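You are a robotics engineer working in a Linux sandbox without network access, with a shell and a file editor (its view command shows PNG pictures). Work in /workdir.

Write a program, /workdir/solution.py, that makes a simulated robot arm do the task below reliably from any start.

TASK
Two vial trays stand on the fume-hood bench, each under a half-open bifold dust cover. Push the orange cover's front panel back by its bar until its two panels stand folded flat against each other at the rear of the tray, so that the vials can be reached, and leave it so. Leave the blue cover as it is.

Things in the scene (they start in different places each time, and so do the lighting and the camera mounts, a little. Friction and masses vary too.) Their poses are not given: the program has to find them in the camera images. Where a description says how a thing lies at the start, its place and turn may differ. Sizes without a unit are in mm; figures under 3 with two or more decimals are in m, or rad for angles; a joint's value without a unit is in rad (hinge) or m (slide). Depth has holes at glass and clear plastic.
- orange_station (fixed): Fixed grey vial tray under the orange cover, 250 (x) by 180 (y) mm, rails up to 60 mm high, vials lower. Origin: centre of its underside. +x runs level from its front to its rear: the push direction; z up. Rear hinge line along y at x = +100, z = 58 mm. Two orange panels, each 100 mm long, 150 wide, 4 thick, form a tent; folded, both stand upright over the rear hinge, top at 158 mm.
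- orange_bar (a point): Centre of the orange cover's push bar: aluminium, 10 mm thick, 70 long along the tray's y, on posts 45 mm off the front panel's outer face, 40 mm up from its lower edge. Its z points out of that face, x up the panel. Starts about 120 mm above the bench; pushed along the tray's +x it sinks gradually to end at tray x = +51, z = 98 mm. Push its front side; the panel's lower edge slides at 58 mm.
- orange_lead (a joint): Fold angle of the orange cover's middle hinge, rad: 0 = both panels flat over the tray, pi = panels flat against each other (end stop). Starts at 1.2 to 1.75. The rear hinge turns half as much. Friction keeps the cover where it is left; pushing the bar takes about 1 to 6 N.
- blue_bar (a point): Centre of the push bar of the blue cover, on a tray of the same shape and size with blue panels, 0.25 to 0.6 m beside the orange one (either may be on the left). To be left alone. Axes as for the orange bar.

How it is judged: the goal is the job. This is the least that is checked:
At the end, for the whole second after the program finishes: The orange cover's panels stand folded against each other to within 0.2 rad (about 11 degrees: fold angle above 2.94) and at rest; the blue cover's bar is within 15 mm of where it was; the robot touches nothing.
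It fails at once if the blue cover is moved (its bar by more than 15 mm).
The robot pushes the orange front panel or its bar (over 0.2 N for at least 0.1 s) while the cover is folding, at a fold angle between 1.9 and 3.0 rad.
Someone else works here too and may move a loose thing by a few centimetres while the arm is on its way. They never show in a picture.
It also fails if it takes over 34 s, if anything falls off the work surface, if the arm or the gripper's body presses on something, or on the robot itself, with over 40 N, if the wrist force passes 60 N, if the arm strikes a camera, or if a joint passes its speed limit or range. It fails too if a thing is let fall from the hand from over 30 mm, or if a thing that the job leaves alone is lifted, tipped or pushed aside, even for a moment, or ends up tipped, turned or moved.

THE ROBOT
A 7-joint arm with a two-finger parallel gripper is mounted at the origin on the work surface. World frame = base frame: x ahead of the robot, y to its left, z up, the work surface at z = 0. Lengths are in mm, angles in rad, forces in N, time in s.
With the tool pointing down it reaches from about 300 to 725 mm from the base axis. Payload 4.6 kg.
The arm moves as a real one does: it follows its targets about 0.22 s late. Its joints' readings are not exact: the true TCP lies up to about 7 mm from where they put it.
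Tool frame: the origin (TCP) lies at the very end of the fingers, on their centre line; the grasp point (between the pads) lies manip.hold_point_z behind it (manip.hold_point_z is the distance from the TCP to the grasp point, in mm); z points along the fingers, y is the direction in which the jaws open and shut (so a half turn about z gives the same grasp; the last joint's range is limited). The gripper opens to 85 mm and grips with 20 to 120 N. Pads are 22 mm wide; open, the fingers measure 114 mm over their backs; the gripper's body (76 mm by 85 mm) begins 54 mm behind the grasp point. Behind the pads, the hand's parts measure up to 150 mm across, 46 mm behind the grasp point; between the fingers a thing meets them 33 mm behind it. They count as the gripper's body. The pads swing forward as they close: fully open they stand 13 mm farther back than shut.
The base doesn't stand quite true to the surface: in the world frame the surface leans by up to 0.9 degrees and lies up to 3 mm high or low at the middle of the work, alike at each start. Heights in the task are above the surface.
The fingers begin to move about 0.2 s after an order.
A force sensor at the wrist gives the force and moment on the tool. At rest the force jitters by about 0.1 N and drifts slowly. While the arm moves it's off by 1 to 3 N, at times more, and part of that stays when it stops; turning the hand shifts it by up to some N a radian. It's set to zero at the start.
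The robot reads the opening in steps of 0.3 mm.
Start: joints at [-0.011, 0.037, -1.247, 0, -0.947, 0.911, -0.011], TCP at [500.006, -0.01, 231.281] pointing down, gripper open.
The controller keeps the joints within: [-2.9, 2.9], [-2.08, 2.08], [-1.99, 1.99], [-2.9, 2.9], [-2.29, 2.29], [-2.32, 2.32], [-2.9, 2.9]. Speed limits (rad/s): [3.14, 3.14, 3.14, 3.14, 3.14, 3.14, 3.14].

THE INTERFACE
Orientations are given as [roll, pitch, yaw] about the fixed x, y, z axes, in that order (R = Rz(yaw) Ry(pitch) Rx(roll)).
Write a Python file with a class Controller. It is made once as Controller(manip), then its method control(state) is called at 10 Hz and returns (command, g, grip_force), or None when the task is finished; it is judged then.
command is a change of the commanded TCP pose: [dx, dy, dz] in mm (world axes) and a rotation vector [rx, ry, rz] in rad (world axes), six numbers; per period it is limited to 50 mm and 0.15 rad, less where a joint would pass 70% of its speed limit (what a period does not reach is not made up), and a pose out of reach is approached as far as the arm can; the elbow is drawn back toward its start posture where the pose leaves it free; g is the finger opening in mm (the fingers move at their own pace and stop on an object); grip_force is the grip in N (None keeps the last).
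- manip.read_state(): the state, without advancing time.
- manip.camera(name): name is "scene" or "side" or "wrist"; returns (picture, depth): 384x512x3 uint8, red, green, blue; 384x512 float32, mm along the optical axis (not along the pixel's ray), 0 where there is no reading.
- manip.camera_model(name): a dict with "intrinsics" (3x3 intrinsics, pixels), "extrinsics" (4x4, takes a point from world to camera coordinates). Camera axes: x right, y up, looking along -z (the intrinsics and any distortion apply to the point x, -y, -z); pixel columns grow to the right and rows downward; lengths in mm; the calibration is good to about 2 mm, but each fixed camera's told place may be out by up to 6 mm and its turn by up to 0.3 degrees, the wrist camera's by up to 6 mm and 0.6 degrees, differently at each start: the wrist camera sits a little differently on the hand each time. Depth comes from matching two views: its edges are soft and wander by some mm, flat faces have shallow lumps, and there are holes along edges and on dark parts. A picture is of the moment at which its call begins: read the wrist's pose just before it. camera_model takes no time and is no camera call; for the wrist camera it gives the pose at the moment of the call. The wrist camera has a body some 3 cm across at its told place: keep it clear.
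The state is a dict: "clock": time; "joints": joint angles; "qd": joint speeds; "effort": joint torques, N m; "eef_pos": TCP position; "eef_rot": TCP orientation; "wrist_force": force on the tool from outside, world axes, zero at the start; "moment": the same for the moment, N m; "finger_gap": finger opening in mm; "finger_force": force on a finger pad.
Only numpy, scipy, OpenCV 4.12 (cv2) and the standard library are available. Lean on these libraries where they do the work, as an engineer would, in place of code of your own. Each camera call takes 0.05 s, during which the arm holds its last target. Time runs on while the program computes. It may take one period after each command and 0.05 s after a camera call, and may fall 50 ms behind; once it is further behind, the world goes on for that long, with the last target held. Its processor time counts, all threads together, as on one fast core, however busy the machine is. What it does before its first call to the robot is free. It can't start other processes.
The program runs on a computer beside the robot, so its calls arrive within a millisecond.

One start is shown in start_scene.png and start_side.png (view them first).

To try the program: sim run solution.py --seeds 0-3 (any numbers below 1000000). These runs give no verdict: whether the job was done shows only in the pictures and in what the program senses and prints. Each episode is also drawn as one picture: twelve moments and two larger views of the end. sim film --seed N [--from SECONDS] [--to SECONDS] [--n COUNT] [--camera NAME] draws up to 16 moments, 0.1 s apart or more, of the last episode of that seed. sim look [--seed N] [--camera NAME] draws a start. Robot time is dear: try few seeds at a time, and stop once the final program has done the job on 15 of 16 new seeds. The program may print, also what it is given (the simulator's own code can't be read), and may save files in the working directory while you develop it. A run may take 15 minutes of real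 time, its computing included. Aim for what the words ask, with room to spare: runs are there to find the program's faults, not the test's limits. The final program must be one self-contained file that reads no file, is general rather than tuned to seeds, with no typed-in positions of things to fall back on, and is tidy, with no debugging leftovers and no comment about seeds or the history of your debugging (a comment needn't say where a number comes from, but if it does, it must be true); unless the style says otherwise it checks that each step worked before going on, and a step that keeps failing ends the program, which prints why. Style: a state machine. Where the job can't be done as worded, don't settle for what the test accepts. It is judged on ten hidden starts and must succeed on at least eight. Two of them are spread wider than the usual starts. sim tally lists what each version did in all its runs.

View /workdir/start_scene.png

View /workdir/start_side.png

```bash
cd /workdir; ls -la; sim --help; sim run --help; sim look --help; sim film --help; python3 -V; nproc
```

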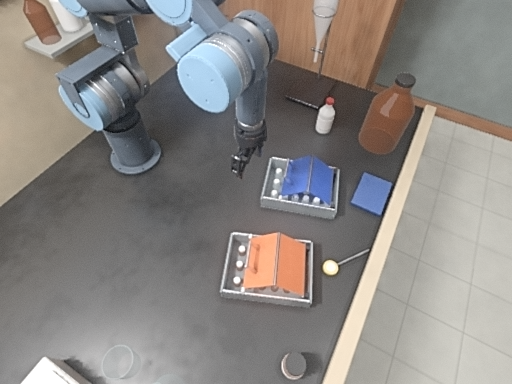

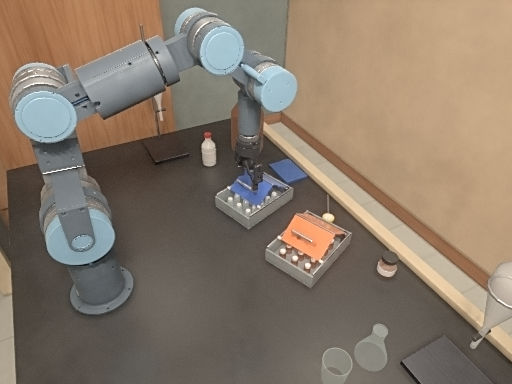

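```text
total 544
drwxr-xr-x  3 agent agent   4096 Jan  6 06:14 .
drwxr-xr-x 23 root  root    4096 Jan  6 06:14 ..
drwxr-xr-x  2 agent agent   4096 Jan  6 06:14 pics
-rw-r--r--  1 agent agent 277160 Jan  1  1970 start_scene.png
-rw-r--r--  1 agent agent 264937 Jan  1  1970 start_side.png
usage: sim [-h] {run,look,film,tally} ...

positional arguments:
  {run,look,film,tally}

options:
  -h, --help            show this help message and exit
usage: sim run [-h] [--seeds SEEDS] [--film] program

positional arguments:
  program

options:
  -h, --help     show this help message and exit
  --seeds SEEDS
  --film
usage: sim look [-h] [--seed SEED] [--camera CAMERA]

options:
  -h, --help       show this help message and exit
  --seed SEED
  --camera CAMERA
usage: sim film [-h] [--seed SEED] [--from START] [--to STOP] [--n N]
                [--camera CAMERA]

options:
  -h, --help       show this help message and exit
  --seed SEED
  --from START
  --to STOP
  --n N
  --camera CAMERA
Python 3.13.15
4
```

```bash
cd /workdir; for s in 1 2 3 4 5 6; do sim look --seed $s --camera scene; done; sim look --seed 1 --camera wrist; sim look --seed 1;  ls pics; sim tally
```

```text
picture: /workdir/pics/look_1.png
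picture: /workdir/pics/look_2.png
picture: /workdir/pics/look_3.png
picture: /workdir/pics/look_4.png
picture: /workdir/pics/look_5.png
picture: /workdir/pics/look_6.png
picture: /workdir/pics/look_7.png
picture: /workdir/pics/look_8.png
look_1.png
look_2.png
look_3.png
look_4.png
look_5.png
look_6.png
look_7.png
look_8.png
no runs yet
```

```bash
cd /workdir; python3 -c "
import cv2,numpy as np
im=[cv2.imread(f'pics/look_{i}.png') for i in range(1,9)]
print([i.shape for i in im])
cv2.imwrite('m.png',np.vstack([np.hstack(im[0:3]),np.hstack(im[3:6])]))
"
```

View /workdir/m.png

View /workdir/pics/look_7.png

```text
[(384, 512, 3), (384, 512, 3), (384, 512, 3), (384, 512, 3), (384, 512, 3), (384, 512, 3), (384, 512, 3), (384, 512, 3)]
```

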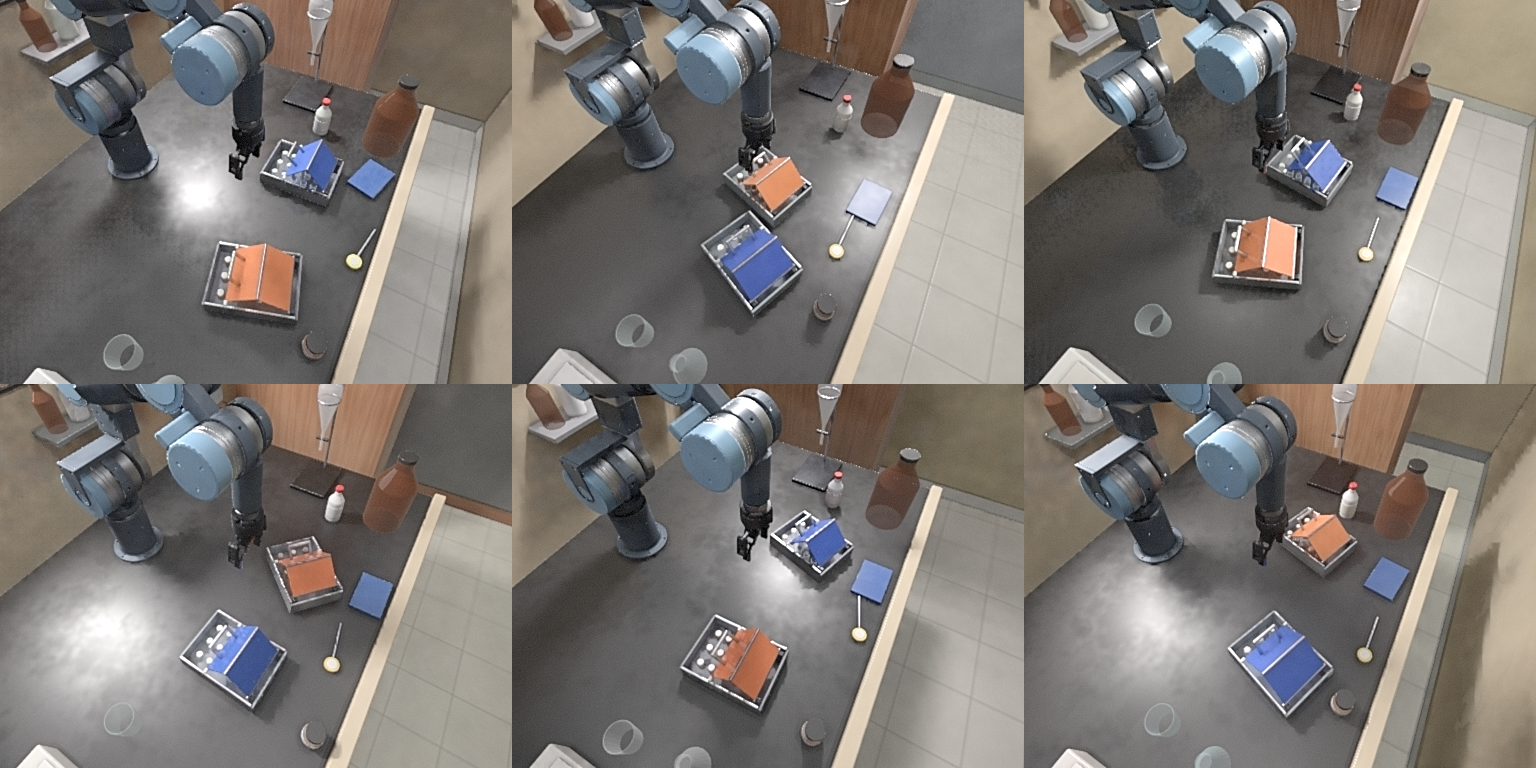

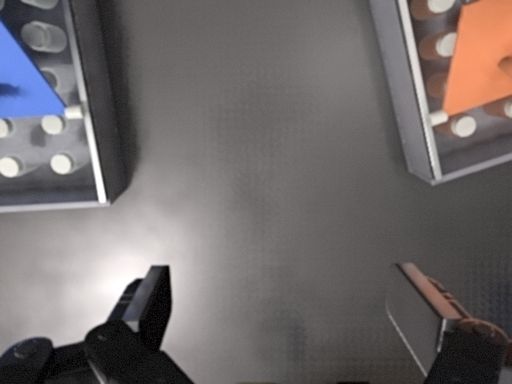

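```bash
cd /workdir; mkdir -p data; cat > grab.py <<'E'
import numpy as np, pickle, os
class Controller:
    def __init__(s, manip): s.m=manip
    def control(s, st):
        d={'state':st}
        for c in ('scene','side','wrist'):
            mod=s.m.camera_model(c); d[c]=(*s.m.camera(c),mod)
        n=len(os.listdir('/workdir/data'))
        pickle.dump(d,open(f'/workdir/data/start_{n}.pkl','wb'))
        if n==0:
            np.set_printoptions(precision=3,suppress=True)
            print(st, s.m.hold_point_z, [a for a in dir(s.m) if a[0]!='_'])
            for c in ('scene','side','wrist'): print(c,d[c][2])
        return None
E
sim run grab.py --seeds 1-6; ls data
```

```text
seed 1: ran (1.45 s)
  peaks (forces smoothed over 0.04 s; joint_speed as a share of its limit): {'wrist_N': 0.02, 'joint_speed': 0.0}
  printed:
    {'clock': 0.0, 'joints': array([-0.011,  0.037, -1.247,  0.   , -0.947,  0.911, -0.011]), 'qd': array([-0.001, -0.001,  0.001,  0.001,  0.   ,  0.001,  0.001]), 'effort': array([ -0.411, -56.498,  48.321,  -2.476,   6.92 ,   0.096,   0.023]), 'eef_pos': array([499.811,   0.02 , 231.048]), 'eef_rot': array([-3.142,  0.001, -0.   ]), 'wrist_force': array([0., 0., 0.]), 'moment': array([ 0.004, -0.01 ,  0.003]), 'finger_force': 0.0, 'finger_gap': 85.43999999999998} 18.700000000000003 ['Unreachable', 'camera', 'camera_model', 'hold_point_z', 'read_state']
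    scene {'intrinsics': array([[305.097,   0.   , 258.281],
           [  0.   , 305.097, 189.78 ],
           [  0.   ,   0.   ,   1.   ]]), 'extrinsics': array([[    0.881,     0.473,     0.018,  -473.01 ],
           [   -0.387,     0.698,     0.602,   110.381],
           [    0.272,    -0.537,     0.798, -1148.676],
           [    0.   ,     0.   ,     0.   ,     1.   ]])}
    side {'intrinsics': array([[380.14 ,   0.   , 249.634],
           [  0.   , 380.14 , 197.419],
           [  0.   ,   0.   ,   1.   ]]), 'extrinsics': array([[    0.866,    -0.5  ,    -0.018,  -456.682],
           [    0.324,     0.533,     0.782,  -285.449],
           [   -0.381,    -0.682,     0.623, -1154.543],
           [    0.   ,     0.   ,     0.   ,     1.   ]])}
    wrist {'intrinsics': array([[366.948,   0.   , 247.983],
           [  0.   , 366.948, 192.909],
           [  0.   ,   0.   ,   1.   ]]), 'extrinsics': array([[   0.001,   -1.   ,    0.   ,   15.395],
           [   0.956,    0.001,   -0.293, -440.986],
           [   0.293,    0.001,    0.956, -526.633],
           [   0.   ,    0.   ,    0.   ,    1.   ]])}
seed 2: ran (1.45 s)
  peaks (forces smoothed over 0.04 s; joint_speed as a share of its limit): {'wrist_N': 0.02, 'joint_speed': 0.0}
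seed 3: ran (1.45 s)
  peaks (forces smoothed over 0.04 s; joint_speed as a share of its limit): {'wrist_N': 0.02, 'joint_speed': 0.0}
seed 4: ran (1.45 s)
  peaks (forces smoothed over 0.04 s; joint_speed as a share of its limit): {'wrist_N': 0.02, 'joint_speed': 0.0}
seed 5: ran (1.45 s)
  peaks (forces smoothed over 0.04 s; joint_speed as a share of its limit): {'wrist_N': 0.02, 'joint_speed': 0.0}
seed 6: ran (1.45 s)
  peaks (forces smoothed over 0.04 s; joint_speed as a share of its limit): {'wrist_N': 0.02, 'joint_speed': 0.0}
6 run
start_0.pkl
start_1.pkl
start_2.pkl
start_3.pkl
start_4.pkl
start_5.pkl
```

```bash
cd /workdir; cat > viz.py <<'E'
import numpy as np,cv2,pickle
np.set_printoptions(precision=2,suppress=True)
def cloud(dep,mod):
    K=mod['intrinsics'];T=np.linalg.inv(mod['extrinsics'])
    v,u=np.indices(dep.shape)
    P=np.stack([(u-K[0,2])/K[0,0]*dep,-(v-K[1,2])/K[1,1]*dep,-dep],-1)
    return P@T[:3,:3].T+T[:3,3]
if __name__=='__main__':
  rows=[]
  for n in range(6):
    d=pickle.load(open(f'data/start_{n}.pkl','rb'))
    print([np.linalg.inv(d[c][2]['extrinsics'])[:3,3] for c in ('scene','side','wrist')], d['wrist'][2].keys())
    row=[]
    for c in ('scene','side'):
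        im,dep,mod=d[c];P=cloud(dep,mod)
        hsv=cv2.cvtColor(im,cv2.COLOR_RGB2HSV)
        m=(hsv[...,0]>3)&(hsv[...,0]<20)&(hsv[...,1]>90)&(hsv[...,2]>70)
        z=cv2.applyColorMap(np.clip((P[...,2]+20)*1.2,0,255).astype('u1'),cv2.COLORMAP_TURBO);z[dep==0]=0
        o=im[...,::-1].copy();o[m&(dep>0)&(P[...,2]>40)&(P[...,2]<180)]=(0,255,0)
        row+=[o,z]
    rows.append(np.hstack(row))
  cv2.imwrite('m.png',np.vstack([rows[i] for i in (0,1,3,5)]))
E
python3 viz.py
```

View /workdir/m.png

```text
[array([ 771.56, -470.65,  859.4 ]), array([  47.48, -864.32,  934.72]), array([575.95,  16.2 , 374.26])] dict_keys(['intrinsics', 'extrinsics'])
[array([ 787.86, -443.29,  883.93]), array([  43.56, -860.59,  956.47]), array([575.95,  16.21, 374.25])] dict_keys(['intrinsics', 'extrinsics'])
[array([ 787.07, -458.74,  885.06]), array([  27.58, -854.68,  920.9 ]), array([575.95,  16.21, 374.26])] dict_keys(['intrinsics', 'extrinsics'])
[array([ 784.65, -433.66,  884.9 ]), array([  62.98, -891.6 ,  949.16]), array([575.95,  16.2 , 374.26])] dict_keys(['intrinsics', 'extrinsics'])
[array([ 770.15, -455.3 ,  890.44]), array([  48.07, -878.08,  933.44]), array([575.95,  16.2 , 374.26])] dict_keys(['intrinsics', 'extrinsics'])
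[array([ 774.88, -461.65,  883.76]), array([  30.45, -867.68,  939.98]), array([575.95,  16.21, 374.25])] dict_keys(['intrinsics', 'extrinsics'])
```

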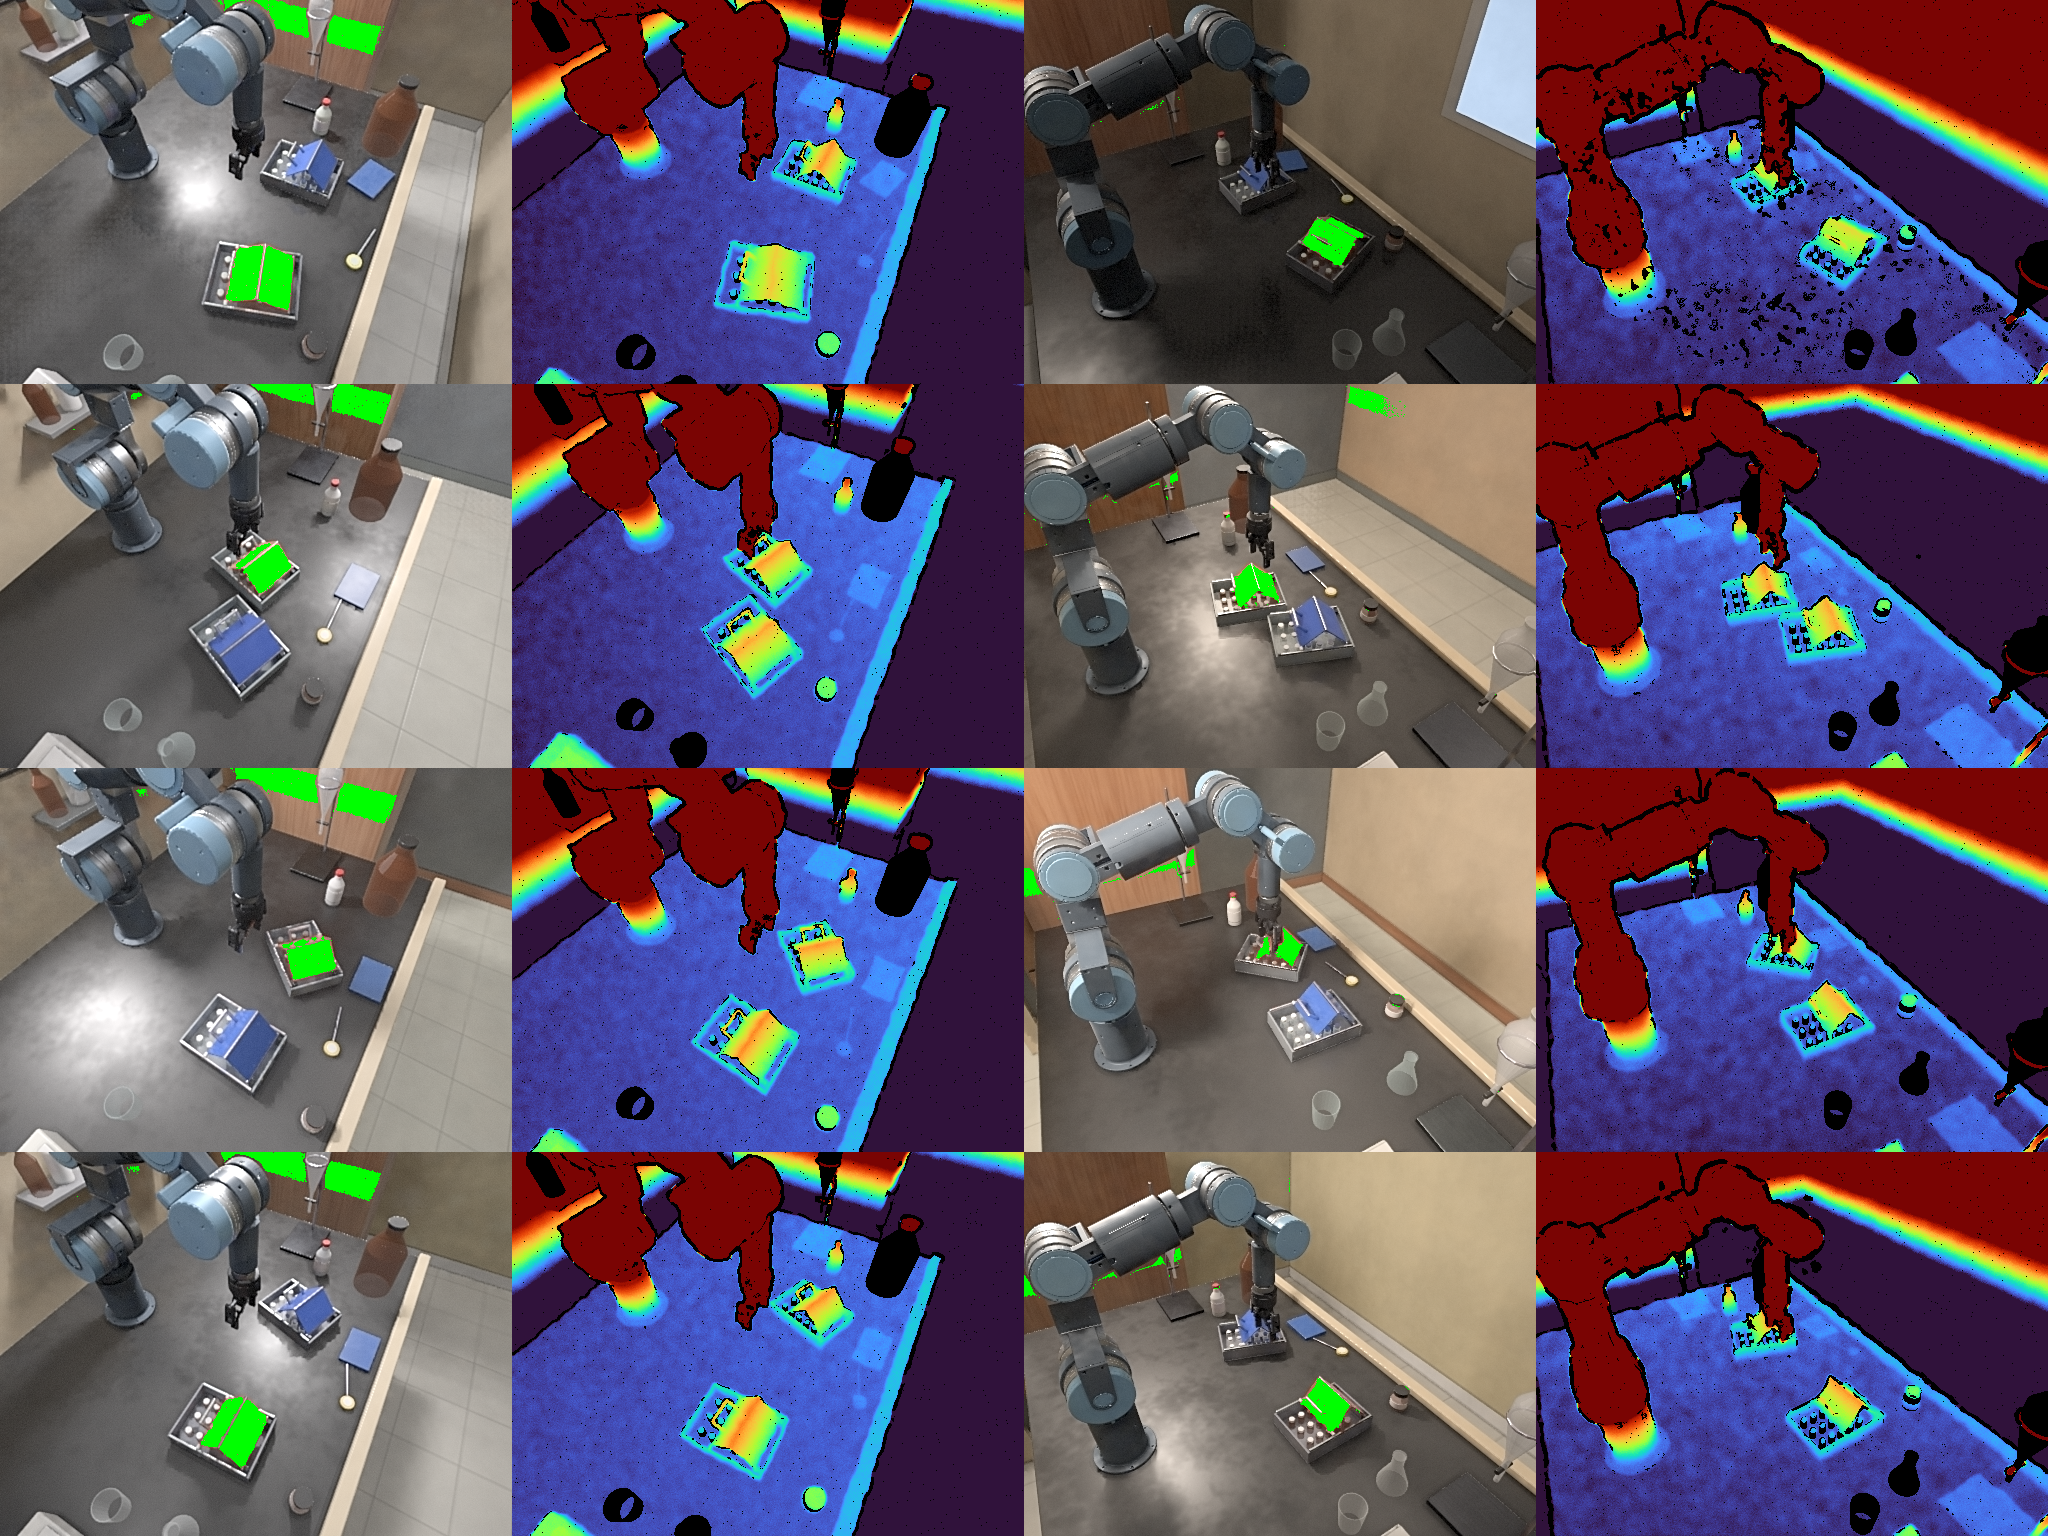

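```bash
cd /workdir; cat > top.py <<'E'
from viz import *
out=[]
for n in range(6):
    d=pickle.load(open(f'data/start_{n}.pkl','rb'))
    Ps=[];Cs=[]
    for c in ('scene','side'):
        im,dep,mod=d[c];P=cloud(dep,mod);Ps.append(P[dep>0]);Cs.append(im[dep>0])
    P=np.vstack(Ps);C=np.vstack(Cs);k=(P[:,2]>-30);P=P[k];C=C[k];o=np.argsort(P[:,2]);P=P[o];C=C[o]
    img=np.zeros((400,560,3),'u1')
    r=((1100-P[:,0])/3).astype(int);c=((840-P[:,1])/3).astype(int);k=(r>=0)&(r<400)&(c>=0)&(c<560)
    img[r[k],c[k]]=C[k][:,::-1]
    for R in (300,500,725): cv2.circle(img,(280,367),R//3,(0,255,0),1)
    out.append(img)
    k=(P[:,2]>200)&(P[:,1]>300)&(P[:,1]<680)&(P[:,0]>200)&(P[:,0]<900)
    print(P[k].min(0),P[k].max(0))
cv2.imwrite('m.png',np.vstack([np.hstack(out[:3]),np.hstack(out[3:])]))
E
python3 top.py
```

View /workdir/m.png

```text
[202.34 305.82 214.68] [881.87 675.33 678.47]
[222.23 319.47 247.95] [891.84 675.62 657.51]
[210.9  301.78 218.78] [850.59 679.26 661.74]
[201.69 302.62 223.72] [845.46 677.95 668.42]
[212.07 303.36 210.74] [869.44 671.83 660.28]
[214.78 301.42 216.79] [843.19 678.68 680.48]
```

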